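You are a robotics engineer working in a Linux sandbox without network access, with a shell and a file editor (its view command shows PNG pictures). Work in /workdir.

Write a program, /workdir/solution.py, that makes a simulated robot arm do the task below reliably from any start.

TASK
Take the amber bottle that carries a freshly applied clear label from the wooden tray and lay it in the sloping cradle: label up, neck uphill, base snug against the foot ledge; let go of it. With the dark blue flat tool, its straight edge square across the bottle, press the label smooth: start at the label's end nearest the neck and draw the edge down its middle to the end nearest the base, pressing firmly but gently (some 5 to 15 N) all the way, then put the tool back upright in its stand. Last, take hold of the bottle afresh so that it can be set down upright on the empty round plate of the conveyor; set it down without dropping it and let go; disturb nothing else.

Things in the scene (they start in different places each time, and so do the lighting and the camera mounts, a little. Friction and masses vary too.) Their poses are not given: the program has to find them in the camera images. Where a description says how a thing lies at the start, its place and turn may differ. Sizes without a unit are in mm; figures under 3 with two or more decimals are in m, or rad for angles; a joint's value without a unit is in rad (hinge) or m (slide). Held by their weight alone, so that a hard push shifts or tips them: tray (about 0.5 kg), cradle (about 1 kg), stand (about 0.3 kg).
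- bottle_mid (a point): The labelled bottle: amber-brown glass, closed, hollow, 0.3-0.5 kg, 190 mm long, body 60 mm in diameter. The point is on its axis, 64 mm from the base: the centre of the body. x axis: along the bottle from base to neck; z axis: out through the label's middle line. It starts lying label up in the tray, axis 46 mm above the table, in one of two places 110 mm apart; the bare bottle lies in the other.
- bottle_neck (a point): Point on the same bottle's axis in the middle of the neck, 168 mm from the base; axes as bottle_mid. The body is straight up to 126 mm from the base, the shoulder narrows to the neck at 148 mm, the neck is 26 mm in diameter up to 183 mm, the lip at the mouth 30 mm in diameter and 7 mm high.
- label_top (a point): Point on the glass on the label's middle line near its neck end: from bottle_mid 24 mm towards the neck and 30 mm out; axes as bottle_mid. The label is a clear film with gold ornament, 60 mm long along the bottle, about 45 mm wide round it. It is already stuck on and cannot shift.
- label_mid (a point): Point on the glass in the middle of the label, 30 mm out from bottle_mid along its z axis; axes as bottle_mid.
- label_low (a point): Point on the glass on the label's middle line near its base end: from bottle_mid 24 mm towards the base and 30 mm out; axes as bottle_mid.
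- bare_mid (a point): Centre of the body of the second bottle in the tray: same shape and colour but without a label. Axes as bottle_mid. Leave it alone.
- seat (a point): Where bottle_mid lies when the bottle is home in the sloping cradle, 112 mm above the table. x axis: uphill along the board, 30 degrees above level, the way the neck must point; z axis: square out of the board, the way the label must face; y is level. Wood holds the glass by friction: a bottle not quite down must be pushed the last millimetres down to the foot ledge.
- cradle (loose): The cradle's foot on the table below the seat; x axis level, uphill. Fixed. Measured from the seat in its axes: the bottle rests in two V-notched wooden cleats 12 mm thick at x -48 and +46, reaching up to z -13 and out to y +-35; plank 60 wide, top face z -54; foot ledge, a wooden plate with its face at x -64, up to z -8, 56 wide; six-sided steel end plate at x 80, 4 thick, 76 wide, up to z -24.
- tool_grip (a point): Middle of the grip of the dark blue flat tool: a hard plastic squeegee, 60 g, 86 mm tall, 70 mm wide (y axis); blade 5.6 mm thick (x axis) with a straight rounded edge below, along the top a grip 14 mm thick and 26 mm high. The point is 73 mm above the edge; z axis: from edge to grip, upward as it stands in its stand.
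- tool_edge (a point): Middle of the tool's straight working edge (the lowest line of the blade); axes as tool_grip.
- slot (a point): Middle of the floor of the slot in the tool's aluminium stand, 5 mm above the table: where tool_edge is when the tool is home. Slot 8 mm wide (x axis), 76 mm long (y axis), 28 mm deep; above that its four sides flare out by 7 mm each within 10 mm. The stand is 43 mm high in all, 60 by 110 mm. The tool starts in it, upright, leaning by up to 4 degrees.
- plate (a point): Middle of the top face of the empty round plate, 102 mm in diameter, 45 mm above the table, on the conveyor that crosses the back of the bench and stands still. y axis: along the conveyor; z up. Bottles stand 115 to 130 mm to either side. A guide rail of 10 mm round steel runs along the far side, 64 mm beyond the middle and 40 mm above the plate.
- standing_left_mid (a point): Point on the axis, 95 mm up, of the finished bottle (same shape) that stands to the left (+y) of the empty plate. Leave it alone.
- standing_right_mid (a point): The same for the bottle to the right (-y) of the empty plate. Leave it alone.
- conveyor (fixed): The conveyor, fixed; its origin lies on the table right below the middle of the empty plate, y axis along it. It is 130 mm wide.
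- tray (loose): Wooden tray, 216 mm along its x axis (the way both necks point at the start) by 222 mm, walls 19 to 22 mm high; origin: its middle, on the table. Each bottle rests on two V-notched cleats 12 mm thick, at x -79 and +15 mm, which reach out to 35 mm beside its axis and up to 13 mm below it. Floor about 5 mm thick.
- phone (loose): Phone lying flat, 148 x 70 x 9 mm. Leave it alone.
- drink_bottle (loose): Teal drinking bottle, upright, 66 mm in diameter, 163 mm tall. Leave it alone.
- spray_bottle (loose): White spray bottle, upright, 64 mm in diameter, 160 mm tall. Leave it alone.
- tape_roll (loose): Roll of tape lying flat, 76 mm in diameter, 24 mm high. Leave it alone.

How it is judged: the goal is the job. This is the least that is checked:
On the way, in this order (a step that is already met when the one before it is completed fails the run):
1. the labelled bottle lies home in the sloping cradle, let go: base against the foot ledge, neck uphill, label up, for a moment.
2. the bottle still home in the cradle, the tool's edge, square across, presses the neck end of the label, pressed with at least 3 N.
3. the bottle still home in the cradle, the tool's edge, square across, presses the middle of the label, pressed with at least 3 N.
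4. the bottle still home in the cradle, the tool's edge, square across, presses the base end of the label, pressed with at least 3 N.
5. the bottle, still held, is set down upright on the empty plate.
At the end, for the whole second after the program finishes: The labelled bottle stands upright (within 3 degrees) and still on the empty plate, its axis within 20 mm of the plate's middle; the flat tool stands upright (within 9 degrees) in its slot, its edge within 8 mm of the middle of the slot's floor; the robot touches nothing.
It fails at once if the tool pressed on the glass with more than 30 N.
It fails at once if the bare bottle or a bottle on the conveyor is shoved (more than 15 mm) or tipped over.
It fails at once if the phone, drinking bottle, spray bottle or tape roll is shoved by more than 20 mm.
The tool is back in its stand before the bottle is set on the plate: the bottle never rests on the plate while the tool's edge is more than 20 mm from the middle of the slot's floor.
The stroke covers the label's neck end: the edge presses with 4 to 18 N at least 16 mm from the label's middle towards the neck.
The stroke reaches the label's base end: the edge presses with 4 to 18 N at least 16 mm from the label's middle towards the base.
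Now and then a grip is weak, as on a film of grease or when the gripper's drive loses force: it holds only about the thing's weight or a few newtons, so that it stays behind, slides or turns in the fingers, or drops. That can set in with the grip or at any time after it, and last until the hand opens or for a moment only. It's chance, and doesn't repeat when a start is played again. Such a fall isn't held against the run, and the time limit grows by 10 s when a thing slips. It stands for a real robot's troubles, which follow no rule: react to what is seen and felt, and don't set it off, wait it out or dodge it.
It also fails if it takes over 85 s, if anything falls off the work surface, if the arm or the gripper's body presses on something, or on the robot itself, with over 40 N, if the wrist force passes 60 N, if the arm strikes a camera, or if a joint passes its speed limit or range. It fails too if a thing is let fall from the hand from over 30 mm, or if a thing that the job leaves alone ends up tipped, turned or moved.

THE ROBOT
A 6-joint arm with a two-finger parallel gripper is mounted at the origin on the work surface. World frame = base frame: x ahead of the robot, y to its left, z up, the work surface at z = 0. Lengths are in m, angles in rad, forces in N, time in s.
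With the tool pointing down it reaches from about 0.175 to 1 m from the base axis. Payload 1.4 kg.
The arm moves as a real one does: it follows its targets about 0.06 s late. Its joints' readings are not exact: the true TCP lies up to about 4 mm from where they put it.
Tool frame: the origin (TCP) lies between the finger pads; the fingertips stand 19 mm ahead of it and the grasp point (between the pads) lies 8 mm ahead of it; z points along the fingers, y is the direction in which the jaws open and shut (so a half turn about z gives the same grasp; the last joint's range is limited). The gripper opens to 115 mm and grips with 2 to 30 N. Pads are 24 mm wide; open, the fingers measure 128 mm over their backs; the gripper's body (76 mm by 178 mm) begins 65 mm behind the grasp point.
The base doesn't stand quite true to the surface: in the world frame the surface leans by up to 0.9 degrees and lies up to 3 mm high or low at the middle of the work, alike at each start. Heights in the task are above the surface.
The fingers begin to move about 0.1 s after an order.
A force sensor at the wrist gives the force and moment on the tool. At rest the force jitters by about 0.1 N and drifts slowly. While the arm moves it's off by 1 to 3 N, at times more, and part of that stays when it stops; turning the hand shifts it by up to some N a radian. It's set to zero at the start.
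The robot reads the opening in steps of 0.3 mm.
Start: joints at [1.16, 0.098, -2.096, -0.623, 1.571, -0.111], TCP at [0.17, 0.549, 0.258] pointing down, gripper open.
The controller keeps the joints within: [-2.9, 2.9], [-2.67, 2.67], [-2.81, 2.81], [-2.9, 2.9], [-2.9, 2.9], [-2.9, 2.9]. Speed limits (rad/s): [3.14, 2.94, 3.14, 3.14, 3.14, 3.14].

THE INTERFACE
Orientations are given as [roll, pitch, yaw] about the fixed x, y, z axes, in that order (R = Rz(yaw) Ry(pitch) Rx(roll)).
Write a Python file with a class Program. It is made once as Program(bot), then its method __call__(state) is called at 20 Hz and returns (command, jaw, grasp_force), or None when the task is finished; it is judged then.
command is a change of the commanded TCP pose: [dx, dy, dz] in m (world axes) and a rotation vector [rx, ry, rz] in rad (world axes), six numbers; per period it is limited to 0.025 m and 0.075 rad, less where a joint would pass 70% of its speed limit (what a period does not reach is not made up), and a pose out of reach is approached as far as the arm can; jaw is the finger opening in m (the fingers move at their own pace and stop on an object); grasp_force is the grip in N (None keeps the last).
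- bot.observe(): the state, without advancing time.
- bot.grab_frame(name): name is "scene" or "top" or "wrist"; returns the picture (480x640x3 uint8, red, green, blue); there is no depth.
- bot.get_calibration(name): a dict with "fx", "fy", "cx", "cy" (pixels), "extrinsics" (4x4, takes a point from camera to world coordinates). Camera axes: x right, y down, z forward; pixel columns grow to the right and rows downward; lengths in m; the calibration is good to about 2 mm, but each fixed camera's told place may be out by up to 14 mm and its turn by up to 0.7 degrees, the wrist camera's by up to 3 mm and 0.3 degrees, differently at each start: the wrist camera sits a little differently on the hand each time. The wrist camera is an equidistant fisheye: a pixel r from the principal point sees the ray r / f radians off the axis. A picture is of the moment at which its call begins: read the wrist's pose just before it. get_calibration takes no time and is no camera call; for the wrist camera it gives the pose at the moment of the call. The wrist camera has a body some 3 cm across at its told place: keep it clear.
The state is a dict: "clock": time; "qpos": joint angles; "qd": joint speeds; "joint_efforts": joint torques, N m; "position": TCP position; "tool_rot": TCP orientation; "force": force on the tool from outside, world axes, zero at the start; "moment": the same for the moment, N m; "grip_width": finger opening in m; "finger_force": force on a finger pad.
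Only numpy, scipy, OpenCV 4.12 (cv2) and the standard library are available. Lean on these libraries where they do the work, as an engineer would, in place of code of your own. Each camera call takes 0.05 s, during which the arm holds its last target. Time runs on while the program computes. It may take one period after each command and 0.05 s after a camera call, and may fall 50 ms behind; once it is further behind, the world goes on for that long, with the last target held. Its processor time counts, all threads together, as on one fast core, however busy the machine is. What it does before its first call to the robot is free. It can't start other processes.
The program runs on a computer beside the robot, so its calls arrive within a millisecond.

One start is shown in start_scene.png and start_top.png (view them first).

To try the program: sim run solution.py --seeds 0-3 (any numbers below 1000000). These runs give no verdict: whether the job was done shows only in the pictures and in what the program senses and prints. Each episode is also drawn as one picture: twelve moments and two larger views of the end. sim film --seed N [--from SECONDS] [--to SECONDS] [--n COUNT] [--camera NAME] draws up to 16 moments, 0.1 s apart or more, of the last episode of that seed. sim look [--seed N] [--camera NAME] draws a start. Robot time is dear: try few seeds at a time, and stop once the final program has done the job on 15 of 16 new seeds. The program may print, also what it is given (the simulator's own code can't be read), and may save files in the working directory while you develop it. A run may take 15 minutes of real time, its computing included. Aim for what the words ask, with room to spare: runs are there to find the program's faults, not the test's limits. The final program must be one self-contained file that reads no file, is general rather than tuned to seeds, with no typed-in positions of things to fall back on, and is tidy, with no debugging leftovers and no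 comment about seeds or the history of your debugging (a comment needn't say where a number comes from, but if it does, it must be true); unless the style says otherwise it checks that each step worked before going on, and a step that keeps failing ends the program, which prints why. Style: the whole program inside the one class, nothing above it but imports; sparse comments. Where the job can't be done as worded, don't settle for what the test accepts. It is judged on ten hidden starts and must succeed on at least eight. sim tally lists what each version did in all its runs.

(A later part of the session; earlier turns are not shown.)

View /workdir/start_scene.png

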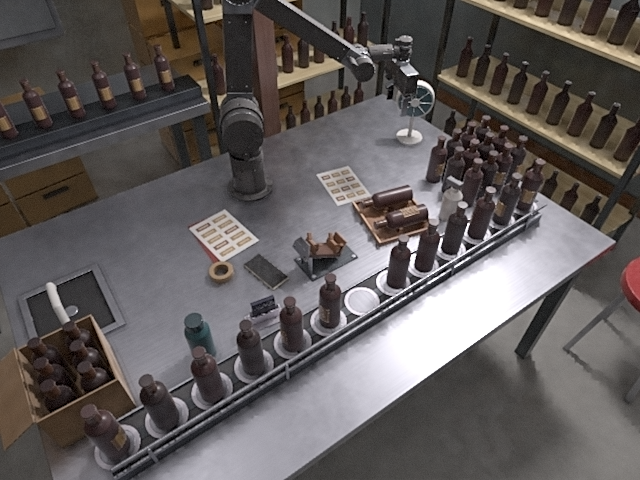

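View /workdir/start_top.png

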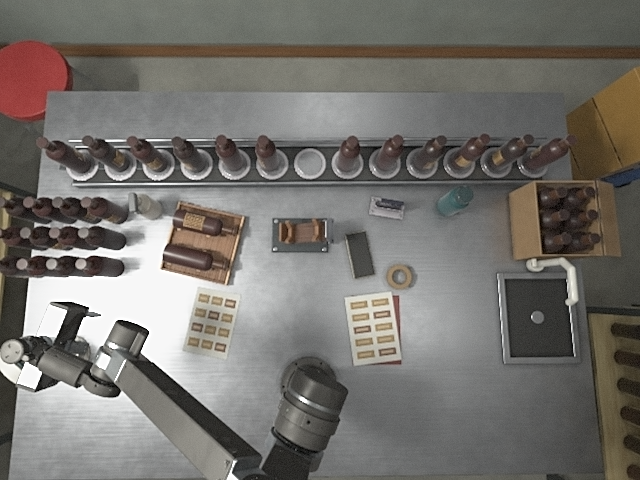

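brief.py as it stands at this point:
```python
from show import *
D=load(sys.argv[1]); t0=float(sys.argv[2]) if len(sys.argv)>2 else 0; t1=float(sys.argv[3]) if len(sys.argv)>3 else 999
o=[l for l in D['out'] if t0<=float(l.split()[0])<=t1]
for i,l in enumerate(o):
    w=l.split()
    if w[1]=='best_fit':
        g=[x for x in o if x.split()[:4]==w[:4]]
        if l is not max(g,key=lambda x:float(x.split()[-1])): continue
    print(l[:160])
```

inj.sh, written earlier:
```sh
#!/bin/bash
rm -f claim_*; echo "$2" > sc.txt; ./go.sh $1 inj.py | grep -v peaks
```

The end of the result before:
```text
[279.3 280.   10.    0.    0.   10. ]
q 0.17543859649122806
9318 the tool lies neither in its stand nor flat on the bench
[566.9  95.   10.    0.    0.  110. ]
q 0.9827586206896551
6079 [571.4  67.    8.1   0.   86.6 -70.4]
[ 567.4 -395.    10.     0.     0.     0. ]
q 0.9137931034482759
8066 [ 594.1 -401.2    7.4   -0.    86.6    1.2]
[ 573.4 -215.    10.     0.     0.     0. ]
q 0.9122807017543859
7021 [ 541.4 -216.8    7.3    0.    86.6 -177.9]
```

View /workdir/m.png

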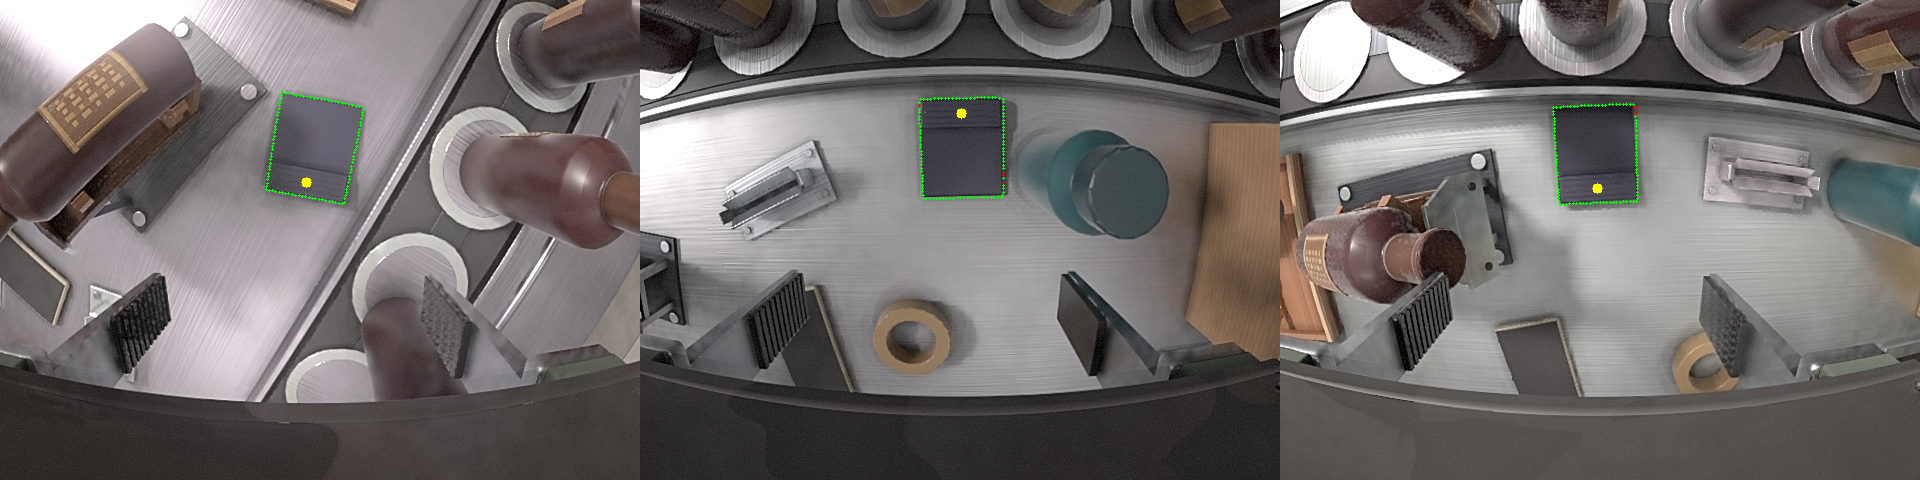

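```bash
cd /workdir && ./inj.sh 46 "[('stroke',1.7,'drop',0.4)]" && ./inj.sh 41,42,49 "[('load_cradle',2.2,'drop',0.4),('load_cradle',2.2,'drop',0.4),('load_cradle',2.2,'drop',0.4)]"
```

```text
seed 46: ran (75.22 s, 0.52 s of it while the program computed)
  printed:
    scenario ('stroke', 1.7, 'drop', 0.4)
    18.4 s, smooth_label: it slid out of the fingers
    40.2 s, smooth_label: the tool gave way under the pressure
    Done.
    tag 1799215824729008324
seed 46 drawn, picture: /workdir/pics/film_34_46.png
1 run
seed 41: ran (71.27 s, 2.27 s of it while the program computed)
  printed:
    scenario ('load_cradle', 2.2, 'drop', 0.4)
    9.2 s, load_cradle: it slid out of the fingers
    17.9 s, load_cradle: cannot find the bottle
    Done.
    tag 1799215889678604896
seed 42: ran (62.4 s, 1.6 s of it while the program computed)
  printed:
    scenario ('load_cradle', 2.2, 'drop', 0.4)
    9.2 s, load_cradle: it slid out of the fingers
    Done.
    tag 1799215889687535179
seed 49: ran (64.45 s, 3.3 s of it while the program computed)
  printed:
    scenario ('load_cradle', 2.2, 'drop', 0.4)
    9.5 s, load_cradle: it slid out of the fingers
    32.0 s, load_cradle: the bottle lies askew in the cradle
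    40.2 s, load_cradle: cannot find the bottle
    62.1 s, load_cradle: the bottle lies askew in the cradle
    Giving up: load_cradle failed 4 times, last because the bottle lies askew in the cradle
    tag 1799215889678360136
seed 41 drawn, picture: /workdir/pics/film_37_41.png
seed 42 drawn, picture: /workdir/pics/film_37_42.png
seed 49 drawn, picture: /workdir/pics/film_37_49.png
3 run
```

```bash
cd /workdir && python3 brief.py 8324 15 50; python3 show.py 8324 t 15 19 3 | cut -c1-170;  python3 show.py 8324 t 28.5 34 3 | cut -c1-170; python3 brief.py 0136 6;  python3 show.py 0136 "list(range(5,25))" 5 1
```

View /workdir/m.png

```text
16.1 search 7 0.86 [461.9, -188.5, 85.0, 0.0, 0.0, 11.0]
16.1 best_fit STAND 7 [460.5, -185.6, 5.6, 0.0, -0.0, 15.2] d [-0.8, 3.2, 0.6, 0.0, -0.0, 4.2] q 1.0
16.1 inspect_stand TOOL 7 [462.5, -186.3, 77.9, -0.0, 0.0, 15.2] d [1.1, 2.0, -0.1, -0.0, 0.0, -0.0] q 0.71
16.1 choose [460.8, -186.7, 83.0, 180.0, 0.0, 105.2]
18.0 smooth_label TOOL 8 [460.8, -185.0, 78.0, 0.0, 0.0, 15.3] d [0.3, 1.6, -0.0, 0.0, 0.0, 0.0] q 0.65
21.4 search 9 0.86 [459.7, -190.0, 85.0, 0.0, 0.0, 6.2]
21.4 best_fit STAND 9 [460.2, -185.5, 6.0, 0.0, 0.0, 15.5] d [-0.3, 0.2, 0.4, 0.0, 0.0, 0.3] q 1.0
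21.4 inspect_stand TOOL 9 [454.0, -188.3, 78.0, -0.0, -0.0, 15.5] d [-5.0, 3.2, 0.0, -0.0, -0.0, 0.0] q 0.66
21.9 search 10 0.86 [459.3, -189.9, 85.0, 0.0, 0.0, 6.5]
21.9 best_fit STAND 10 [460.2, -185.5, 6.3, 0.0, -0.0, 15.6] d [0.0, 0.0, 0.3, 0.0, -0.0, 0.1] q 1.0
21.9 inspect_stand TOOL 10 [454.2, -189.0, 78.1, -0.0, -0.0, 15.6] d [-4.7, 2.2, 0.1, -0.0, -0.0, 0.0] q 0.46
21.9 choose [460.7, -187.3, 83.0, 180.0, 0.0, 105.6]
23.7 smooth_label TOOL 11 [461.0, -184.6, 78.0, 0.0, -0.0, 15.6] d [0.1, 3.3, -0.0, 0.0, -0.0, 0.0] q 0.6
27.0 stroke BOTTLE 12 [426.8, 51.6, 110.9, 0.5, -29.1, -105.1] d [-0.6, 1.2, 0.2, 2.0, -0.0, -0.0] q 0.79
34.8 best_fit BLADE 13 [461.2, -183.4, 150.5, -0.9, -0.4, 15.6] d [0.0, -0.2, -0.3, -0.5, -0.0, -0.0] q 0.62
40.2 search 14 0.86 [461.6, -183.0, 85.0, 0.0, 0.0, 15.6]
40.2 best_fit STAND 14 [460.4, -185.4, 6.7, 0.0, -0.0, 15.9] d [0.3, -0.0, 0.4, 0.0, -0.0, 0.3] q 1.0
40.2 inspect_stand TOOL 14 [462.3, -182.9, 77.9, -0.0, 0.0, 15.8] d [0.7, -0.2, -0.1, -0.0, 0.0, -0.0] q 0.85
41.2 search 15 0.86 [461.8, -183.0, 85.0, 0.0, 0.0, 15.9]
41.2 best_fit STAND 15 [460.4, -185.4, 6.5, 0.0, -0.0, 15.8] d [0.0, 0.1, -0.2, 0.0, -0.0, -0.0] q 0.98
41.2 inspect_stand TOOL 15 [462.4, -183.0, 78.0, -0.0, 0.0, 15.8] d [0.5, -0.2, -0.0, -0.0, 0.0, -0.0] q 0.84
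41.2 choose [460.0, -183.7, 83.0, 180.0, 0.0, 105.8]
43.1 smooth_label TOOL 16 [460.0, -182.4, 78.0, 0.0, -0.0, 15.9] d [-0.0, 1.3, -0.0, 0.0, -0.0, 0.0] q 0.66
46.4 stroke BOTTLE 17 [426.7, 51.6, 111.0, 0.2, -29.1, -105.1] d [-0.5, 1.1, 0.2, 1.7, -0.0, -0.0] q 0.82
15.11 [437.6  19.7 237.7] [  3.6 -46.1  -2.7] F [-0.4  1.2  4. ] M [24.8 -4.3 -1.2] w 80.2 ff 0.0 inspect_stand:220 view_from_above:597 move:583
15.26 [443.5 -44.6 238.7] [  5.1 -48.9  -3.7] F [-0.3 -0.2  3. ] M [16.4 -3.6 -0.7] w 80.2 ff 0.0 inspect_stand:220 view_from_above:597 move:583
15.41 [ 449.8 -112.5  237.9] [  6.2 -46.6  -3.4] F [ 1.1 -0.1  3.1] M [ 9.3 -2.2 -1.2] w 80.2 ff 0.0 inspect_stand:220 view_from_above:597 move:583
15.56 [ 457.2 -176.8  237. ] [  4.5 -33.8  -6.2] F [-0.  -2.1  4.1] M [-0.1 -0.8 -1.8] w 80.2 ff 0.0 inspect_stand:220 view_from_above:597 move:583
15.71 [ 463.2 -223.9  232.6] [  2.  -18.   -6.3] F [ 0.2 -1.8  3.7] M [-4.6 -0.3  0. ] w 80.2 ff 0.0 inspect_stand:220 view_from_above:597 move:583
15.86 [ 466.2 -249.4  227.5] [ 0.3 -4.  -5.7] F [-0.7 -1.3  3.8] M [-5.9  0.2  0.7] w 80.2 ff 0.0 inspect_stand:220 view_from_above:597 move:583
16.01 [ 466.8 -255.   222.9] [-0.3  1.1 -2.9] F [ 0.1 -0.3  3.8] M [ 0.4 -1.2  0.5] w 80.2 ff 0.0 inspect_stand:220 view_from_above:597 move:583
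16.21 [ 466.5 -253.5  221.2] [-0.   0.7 -2.8] F [-0.1 -0.5  3.8] M [-0.5  0.6  0.8] w 80.2 ff 0.0 smooth_label:244 descend:465 move:583
16.36 [ 467.3 -251.6  219.4] [ -1.6   6.8 -11.9] F [-0.3 -1.   4. ] M [-2.1 -0.1  0.1] w 70.1 ff 0.0 smooth_label:244 descend:465 move:583
16.51 [ 466.1 -241.1  204.4] [ -1.7  12.1 -18.6] F [ 0.3 -0.6  4. ] M [-2.3 -0.6 -0.1] w 47.2 ff 0.0 smooth_label:244 descend:465 move:583
16.66 [ 464.2 -223.1  179.3] [ -1.5  13.8 -23.1] F [ 0.2 -1.1  4. ] M [-2.1  0.6 -0.1] w 36.4 ff 0.0 smooth_label:244 descend:465 move:583
16.81 [ 461.8 -203.2  148. ] [ -0.3   8.7 -20.1] F [ 0.3 -0.1  3.8] M [ 2.1  0.2 -0.2] w 36.1 ff 0.0 smooth_label:244 descend:465 move:583
16.96 [ 460.1 -189.9  119.8] [  0.8   2.4 -13.9] F [-0.2  0.2  2.7] M [ 1.7  0.2 -0.5] w 36.1 ff 0.0 smooth_label:244 descend:465 move:583
17.11 [ 459.5 -185.2   99.5] [ 1.3 -1.6 -6.9] F [-0.1 -0.3  3.1] M [ 0.7 -0.6  0.8] w 36.1 ff 0.0 smooth_label:244 descend:465 move:583
17.26 [ 459.9 -185.3   88.6] [ 0.9 -1.5 -3.4] F [-0.5  0.1  3.7] M [-1.2 -0.5  0.2] w 36.1 ff 0.0 smooth_label:244 descend:465 move:583
17.41 [ 460.5 -185.6   84. ] [ 0.4 -1.1 -0.9] F [-0.3 -0.1  3.7] M [-0.5 -0.1  0.2] w 36.1 ff 0.0 smooth_label:244 descend:465 move:583
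17.56 [ 460.9 -186.3   83.6] [-0.1 -0.5 -0.6] F [-0.2 -0.1  3.7] M [-0.9  0.3  0.1] w 36.1 ff 0.0 run:63 smooth_label:245 close:471
17.71 [ 461.  -186.5   83.7] [-0.1 -0.2 -0.7] F [-0.1  0.   3.8] M [-1.   0.3 -0.6] w 32.6 ff 0.0 run:63 smooth_label:245 close:471
17.86 [ 460.9 -186.6   83.7] [-0.1 -0.1 -0.7] F [-0.2 -0.1  3.7] M [ 0.3  1.  -0.3] w 13.9 ff 30.0 run:63 smooth_label:245 close:471
18.06 [ 460.9 -186.6   83.7] [-0.1 -0.1  1.7] F [-0.  -0.   3.6] M [-0.2 -0.5 -0. ] w 13.9 ff 12.7 smooth_label:251 stroke:262 move:583
18.21 [ 460.  -186.1   86.7] [ 0.8 -0.6 14.3] F [ 0.4 -0.2  2.6] M [  2.5 -14.5   0.6] w 13.9 ff 3.3 smooth_label:251 stroke:262 move:583
18.36 [ 459.6 -185.9  106.5] [ 1.3 -0.8 26.1] F [0.1 0.1 2.7] M [-0.7 -1.2  0.4] w 13.9 ff 3.3 smooth_label:251 stroke:262 move:583
18.51 [ 462.9 -187.8  139.2] [-2.   1.  -6.6] F [-0.6 -0.5  6.1] M [-2.3 -2.3  0.4] w 0.7 ff 0.0 run:67 disengage:486 settle:610
18.66 [ 462.1 -187.3  135.6] [-1.2  0.6 -3. ] F [0.2 0.  3.8] M [-0.4  0.4 -0.5] w 0.3 ff 0.0 run:67 disengage:486 settle:610
18.81 [ 459.9 -186.1  129.8] [0. 0. 0.] F [-0.1 -0.1  3.5] M [-1.5 -0.3  0. ] w 0.3 ff 0.0 run:67 disengage:493
18.96 [ 459.9 -186.1  129.8] [-0. -0.  0.] F [-0.1 -0.2  3.8] M [-0.8 -0.7 -0.3] w 0.3 ff 0.0 run:67 disengage:494 tare:617
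28.61 [435.5  83.4 226.2] [-1.2  0.1 -4.1] F [ 0.1  0.1 -0. ] M [ 31.2 -10.4  -0.8] w 13.9 ff 30.0 smooth_label:251 stroke:275 comply:625
28.76 [435.3  82.9 225. ] [-1.1  0.2 -4. ] F [ 0.1 -0.  -0.1] M [ 31.2 -11.3   0.1] w 13.9 ff 30.0 smooth_label:251 stroke:275 comply:625
28.91 [435.2  82.3 224.1] [-1.3  0.1 -4.1] F [-0.1  0.7  1.5] M [29.  -3.1 -4.6] w 13.9 ff 30.0 smooth_label:251 stroke:275 comply:625
29.06 [435.7  82.1 223.7] [-1.7  0.3 -4.7] F [-0.4  2.1  4.7] M [ 23.1  13.3 -11.8] w 13.9 ff 30.0 smooth_label:251 stroke:281 comply:625
29.21 [436.2  82.2 223.3] [-1.7  2.  -5.7] F [-0.5  3.7  8.4] M [  6.1  30.4 -19.5] w 13.9 ff 30.0 smooth_label:251 stroke:281 comply:625
29.36 [437.2  83.7 222.2] [-1.9  3.4 -6.1] F [ 0.4  1.5 10.3] M [-62.8  25.   -1.2] w 13.9 ff 30.0 smooth_label:251 stroke:281 comply:625
29.51 [438.1  86.3 220.7] [-2.1  3.6 -6.2] F [ 0.2  1.2 10.2] M [-66.9  25.8  -0.5] w 13.9 ff 30.0 smooth_label:251 stroke:281 comply:625
29.66 [438.9  89.1 219.1] [-2.1  3.6 -6.1] F [ 0.2  1.  10.2] M [-67.   22.9  -0.3] w 13.9 ff 30.0 smooth_label:251 stroke:281 comply:625
29.81 [439.7  91.9 217.5] [-2.1  3.6 -6.1] F [0.6 1.1 9.9] M [-66.5  23.9   0.4] w 13.9 ff 30.0 smooth_label:251 stroke:281 comply:625
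29.96 [440.4  94.7 215.8] [-2.1  3.6 -6.1] F [ 0.6  1.1 10.3] M [-66.4  23.6   0.2] w 13.9 ff 30.0 smooth_label:251 stroke:281 comply:625
30.11 [441.1  97.4 214.2] [-2.1  3.6 -6. ] F [ 0.4  1.2 10. ] M [-65.5  23.1  -0.5] w 13.9 ff 30.0 smooth_label:251 stroke:281 comply:625
30.26 [441.9 100.3 212.6] [-2.1  3.6 -6.1] F [0.4 1.  9.7] M [-63.7  22.9  -0.1] w 13.9 ff 30.0 smooth_label:251 stroke:281 comply:625
30.41 [442.7 103.  211. ] [-2.1  3.6 -6.1] F [0.2 1.2 9.9] M [-66.6  24.5  -0.7] w 13.9 ff 30.0 smooth_label:251 stroke:281 comply:625
30.56 [443.5 105.8 209.4] [-2.2  3.6 -6.1] F [ 0.3  1.2 10.1] M [-66.4  23.3   0.3] w 13.9 ff 30.0 smooth_label:251 stroke:281 comply:625
30.71 [444.2 108.6 207.7] [-2.2  3.6 -6. ] F [ 0.3  1.1 10.3] M [-66.3  23.2  -0.1] w 13.9 ff 30.0 smooth_label:251 stroke:281 comply:625
30.86 [444.8 111.5 206. ] [-2.2  2.7 -5. ] F [1.1 0.9 4.1] M [-2.2 -5.7  4.7] w 13.9 ff 30.0 smooth_label:251 stroke:286 move:583
31.01 [443.2 113.1 203.7] [0.2 3.9 3.4] F [0.6 0.1 0.3] M [ 29.7 -15.    1.9] w 13.9 ff 18.0 smooth_label:251 stroke:286 move:583
31.16 [443.2 117.1 211. ] [2.  6.3 9.6] F [-0.2 -0.4 -0.5] M [ 31.8 -10.2  -0.7] w 13.9 ff 18.0 smooth_label:251 stroke:286 move:583
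31.31 [447.2 124.6 228.2] [-0.9  3.1  1.6] F [0.1 0.2 0.2] M [ 30.5 -10.4   0. ] w 13.9 ff 18.0 smooth_label:251 stroke:286 move:583
31.46 [448.5 128.2 235.8] [-2.   0.2 -4.7] F [0.1 0.1 0.3] M [31.1 -9.8 -0.2] w 13.9 ff 18.0 smooth_label:251 stroke:286 move:583
31.61 [447.5 128.  235.1] [-1.   0.4  0.4] F [ 0.1 -0.  -0.2] M [ 31.6 -10.5   0.4] w 13.9 ff 18.0 smooth_label:253 stow_tool:299 move:583
31.76 [445.7 127.5 239.2] [ 0.8  0.9 12.2] F [-0.3 -0.1 -1. ] M [ 33.8 -11.3  -0.4] w 13.9 ff 18.0 smooth_label:253 stow_tool:299 move:583
31.91 [446.8 127.7 259.8] [-0.2 -2.3 14.8] F [-0.1 -0.3 -0.3] M [ 33.9 -10.    0.3] w 13.9 ff 18.0 smooth_label:253 stow_tool:299 move:583
32.06 [448.  123.5 285.3] [-0.9 -9.  11.1] F [-0.7 -0.   0.1] M [32.3 -9.8 -1.2] w 13.9 ff 18.0 smooth_label:253 stow_tool:299 move:583
32.21 [449.  110.6 306.2] [ -1.1 -15.    2. ] F [-0.3  0.3  0.6] M [ 31.  -10.3  -0.9] w 13.9 ff 18.0 smooth_label:253 stow_tool:299 move:583
32.36 [450.4  89.4 315.8] [ -1.4 -19.6  -5.8] F [0.4 0.8 1.4] M [28.  -8.1 -0.3] w 13.9 ff 18.0 smooth_label:253 stow_tool:299 move:583
32.51 [450.5  62.1 314.8] [ -0.3 -19.4  -4.8] F [-0.1 -0.4  0.2] M [25.4 -8.2 -0.2] w 13.9 ff 18.0 smooth_label:253 stow_tool:299 move:583
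32.66 [451.4  34.8 314.2] [ -0.  -19.1  -4.2] F [ 0.1 -0.1 -0.3] M [23.  -6.9  0.1] w 13.9 ff 18.0 smooth_label:253 stow_tool:299 move:583
32.81 [452.7   7.7 314.4] [ -0.2 -19.1  -4.4] F [ 0.8  0.6 -0.4] M [19.8 -6.9 -0.2] w 13.9 ff 18.0 smooth_label:253 stow_tool:299 move:583
32.96 [453.9 -19.4 314.4] [ -0.2 -19.1  -4.4] F [-0.5 -0.1  0. ] M [17.5 -4.8  0.3] w 13.9 ff 18.0 smooth_label:253 stow_tool:299 move:583
33.11 [455.1 -46.5 314.4] [ -0.2 -19.1  -4.4] F [-0.1  0.1  0.2] M [14.6 -4.1 -0.2] w 13.9 ff 18.0 smooth_label:253 stow_tool:299 move:583
33.26 [456.3 -73.6 315.1] [ -0.2 -19.1  -5.1] F [ 0.5 -0.4  0.1] M [12.  -3.7 -0.2] w 13.9 ff 18.0 smooth_label:253 stow_tool:299 move:583
33.41 [ 456.9 -100.5  314.5] [  0.4 -19.2  -4.5] F [-0.3 -0.4 -0.2] M [ 9.9 -1.6  0.2] w 13.9 ff 18.0 smooth_label:253 stow_tool:299 move:583
33.56 [ 458.1 -127.5  314.4] [  0.3 -18.8  -5.4] F [-0.7 -0.3 -0.4] M [ 6.5 -1.5  0.8] w 13.9 ff 17.9 smooth_label:253 stow_tool:299 move:583
33.71 [ 459.8 -153.6  313. ] [ -0.5 -13.7 -15.5] F [-0.4  0.3  0.6] M [0.8 0.8 0.3] w 13.9 ff 18.0 smooth_label:253 stow_tool:299 move:583
33.86 [ 461.8 -173.4  299.2] [ -1.9  -6.9 -29.1] F [-0.1  0.2  0.8] M [-2.3  0.3 -0.4] w 13.9 ff 18.0 smooth_label:253 stow_tool:299 move:583
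6.7 best_fit BOTTLE 3 [398.8, 322.5, 46.9, 1.9, 0.1, -108.2] d [2.4, 1.6, -1.4, 1.8, 0.1, -0.0] q 0.56
12.8 best_fit GLASS 5 [396.8, 321.2, 58.8, 0.3, 0.5, -108.1] d [2.0, 0.1, -0.2, -0.0, 0.4, 0.1] q 0.0
12.8 fit_bottle BOTTLE 5 [396.3, 325.6, 57.9, 11.8, -0.9, -106.5] d [-2.1, -1.9, -0.8, -0.5, -0.6, 1.8] q 0.01
12.8 fit_bottle BOTTLE 5 [484.4, -75.9, 112.2, -111.7, -30.0, -77.8] d [0.0, 0.0, 0.0, -0.0, 0.0, -0.0] q 0.0
14.5 search 6 0.66 [435.0, 185.0, 50.0, 0.0, 0.0, 40.0]
14.5 search 6 0.64 [385.0, 85.0, 50.0, 0.0, 0.0, 80.0]
14.5 search 6 0.85 [385.0, 85.0, 50.0, 0.0, 0.0, 80.0]
14.5 search 6 0.7 [370.0, 45.0, 50.0, 0.0, 0.0, 70.0]
14.5 best_fit GLASS 6 [390.3, 99.5, 51.3, -15.6, -0.6, -102.1] d [-3.2, 2.2, 2.0, 0.2, -0.0, -2.1] q 0.73
14.5 fit_bottle BOTTLE 6 [382.4, 91.1, 54.1, -179.3, 0.3, 76.8] d [1.4, 0.1, -1.4, 0.4, 0.1, 0.5] q 0.84
18.0 best_fit GLASS 7 [381.7, 103.6, 47.1, -14.6, -16.9, -103.1] d [-2.1, -2.9, -7.0, -9.2, 0.3, 0.1] q 0.88
18.0 fit_bottle BOTTLE 7 [379.3, 95.7, 33.9, 172.7, -2.3, 76.1] d [1.1, -0.8, 8.9, -6.0, 2.1, 0.8] q 0.86
18.0 choose [383.1, 110.9, 42.5, 165.0, 2.3, -103.9]
22.9 best_fit BOTTLE 9 [381.4, 94.9, 32.6, 15.4, -2.3, 76.1] d [-0.3, -2.5, -0.6, 0.6, -0.0, 0.0] q 0.44
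28.0 best_fit BOTTLE 11 [483.3, -72.1, 137.5, -34.9, -19.3, -86.4] d [1.6, 0.2, 0.6, 0.1, 0.6, -0.0] q 0.47
28.0 fit_held BOTTLE 11 [483.2, -72.6, 137.2, -34.9, -19.4, -86.4] d [0.3, 0.1, -0.5, 0.0, -0.0, 0.0] q 0.44
28.0 refit_cradle CRADLE 11 [486.3, -79.7, 112.3, 0.0, 0.0, -76.4] d [4.1, 1.0, 0.1, 0.0, 0.0, 1.4] q 0.59
32.0 best_fit GLASS 12 [493.4, -83.2, 120.2, -1.8, -30.3, -73.4] d [2.0, 4.2, -1.0, -0.2, -0.1, 2.5] q 0.58
32.0 fit_bottle BOTTLE 12 [493.3, -84.0, 119.1, 118.9, -30.5, -72.9] d [0.1, -1.0, 0.9, 1.0, 0.5, -0.1] q 0.6
32.0 refit_cradle CRADLE 12 [496.6, -84.2, 114.4, 0.0, -0.0, -75.9] d [6.8, 9.0, 2.1, 0.0, -0.0, 0.5] q 0.47
34.2 best_fit GLASS 13 [492.5, -85.6, 116.2, -0.2, -30.3, -72.9] d [-0.4, -1.3, -3.2, 0.3, 0.2, -0.0] q 0.38
34.2 fit_bottle BOTTLE 13 [492.6, -86.1, 115.5, 120.1, -30.1, -73.0] d [0.1, -0.7, 0.4, 0.3, -0.1, -0.1] q 0.34
34.2 fit_bottle BOTTLE 13 [492.5, -85.7, 114.4, 115.5, -29.8, -73.1] d [1.3, -0.6, 0.3, -0.3, -0.1, -0.2] q 0.35
36.5 search 14 0.64 [495.0, -135.0, 50.0, 0.0, 0.0, 100.0]
36.5 search 14 0.56 [485.0, -90.0, 50.0, 0.0, 0.0, -80.0]
36.5 search 14 0.83 [495.0, -135.0, 50.0, 0.0, 0.0, 100.0]
36.5 search 14 0.78 [490.0, -90.0, 50.0, 0.0, 0.0, -90.0]
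36.5 best_fit GLASS 14 [493.6, -98.7, 119.9, 6.5, 31.2, 104.8] d [-9.4, -3.0, -3.2, -0.2, 1.3, 0.9] q 0.62
36.5 fit_bottle BOTTLE 14 [484.7, -104.1, 54.5, 178.9, -1.6, -81.6] d [6.1, -0.0, -1.6, -0.0, 0.3, 0.3] q 0.61
40.2 best_fit GLASS 15 [489.8, -95.3, 62.6, 6.1, -16.0, -84.0] d [-5.2, 7.2, 9.5, 0.1, 0.9, -2.4] q 0.44
40.2 fit_bottle BOTTLE 15 [492.0, -91.3, 71.8, -179.4, -2.0, -81.0] d [-1.1, -2.0, -8.3, -0.3, 1.7, -0.3] q 0.57
41.9 best_fit GLASS 17 [492.7, -86.2, 116.6, -0.2, -30.4, -72.9] d [0.3, -1.2, -3.1, 0.5, 0.1, -0.0] q 0.31
41.9 fit_bottle BOTTLE 17 [492.9, -87.0, 115.9, 119.8, -30.3, -73.0] d [0.4, -0.8, 0.5, -0.1, -0.1, -0.0] q 0.26
41.9 fit_bottle BOTTLE 17 [492.4, -85.5, 114.3, 115.7, -29.8, -73.0] d [4.7, -0.8, 0.4, -0.1, 0.2, -0.0] q 0.4
44.1 search 18 0.65 [495.0, -135.0, 50.0, 0.0, 0.0, 100.0]
44.1 search 18 0.56 [485.0, -90.0, 50.0, 0.0, 0.0, -80.0]
44.1 search 18 0.83 [495.0, -135.0, 50.0, 0.0, 0.0, 100.0]
44.1 search 18 0.78 [490.0, -90.0, 50.0, 0.0, 0.0, -90.0]
44.1 best_fit GLASS 18 [493.7, -98.8, 119.9, 6.9, 31.4, 104.7] d [-9.4, -3.1, -3.3, 0.1, 1.5, 0.8] q 0.72
44.1 fit_bottle BOTTLE 18 [494.2, -100.6, 120.8, 179.0, 31.1, 104.9] d [-2.0, 0.0, 0.2, -0.0, 0.2, -0.2] q 0.83
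47.9 best_fit GLASS 19 [498.6, -106.1, 121.9, 9.0, 21.7, 106.4] d [-6.5, -2.9, -0.5, 0.7, 4.7, 0.8] q 0.72
47.9 fit_bottle BOTTLE 19 [497.9, -104.0, 123.5, -178.9, 26.3, 106.4] d [1.5, -0.0, -2.4, 0.1, -4.6, 0.1] q 0.83
47.9 choose [493.9, -90.2, 116.4, -165.0, -26.3, -73.6]
52.5 best_fit BOTTLE 21 [495.4, -103.7, 123.0, -15.1, 26.4, 106.4] d [1.1, 2.3, 0.6, -0.1, 0.0, -0.0] q 0.73
57.8 best_fit BOTTLE 23 [487.7, -83.3, 142.7, 13.7, -28.8, -76.1] d [-1.4, 0.5, -0.8, -0.0, 1.2, -0.0] q 0.46
57.8 fit_held BOTTLE 23 [488.1, -83.3, 142.5, 13.7, -28.8, -76.1] d [-0.0, 0.4, -0.3, -0.0, 0.0, -0.0] q 0.48
57.8 refit_cradle CRADLE 23 [491.5, -81.7, 113.4, 0.0, 0.0, -76.1] d [3.2, 4.7, 1.1, 0.0, -0.0, 0.3] q 0.44
62.1 best_fit GLASS 24 [489.5, -77.7, 114.8, 0.5, -28.9, -70.5] d [0.4, 3.3, -2.8, 3.3, 1.1, 5.2] q 0.65
62.1 fit_bottle BOTTLE 24 [489.6, -78.5, 114.4, -155.2, -28.0, -70.1] d [0.5, 0.5, 0.6, 0.4, -1.0, 0.0] q 0.73
62.1 refit_cradle CRADLE 24 [493.2, -76.3, 113.2, 0.0, 0.0, -74.9] d [-1.7, 7.5, 0.9, 0.0, 0.0, 1.5] q 0.79
```

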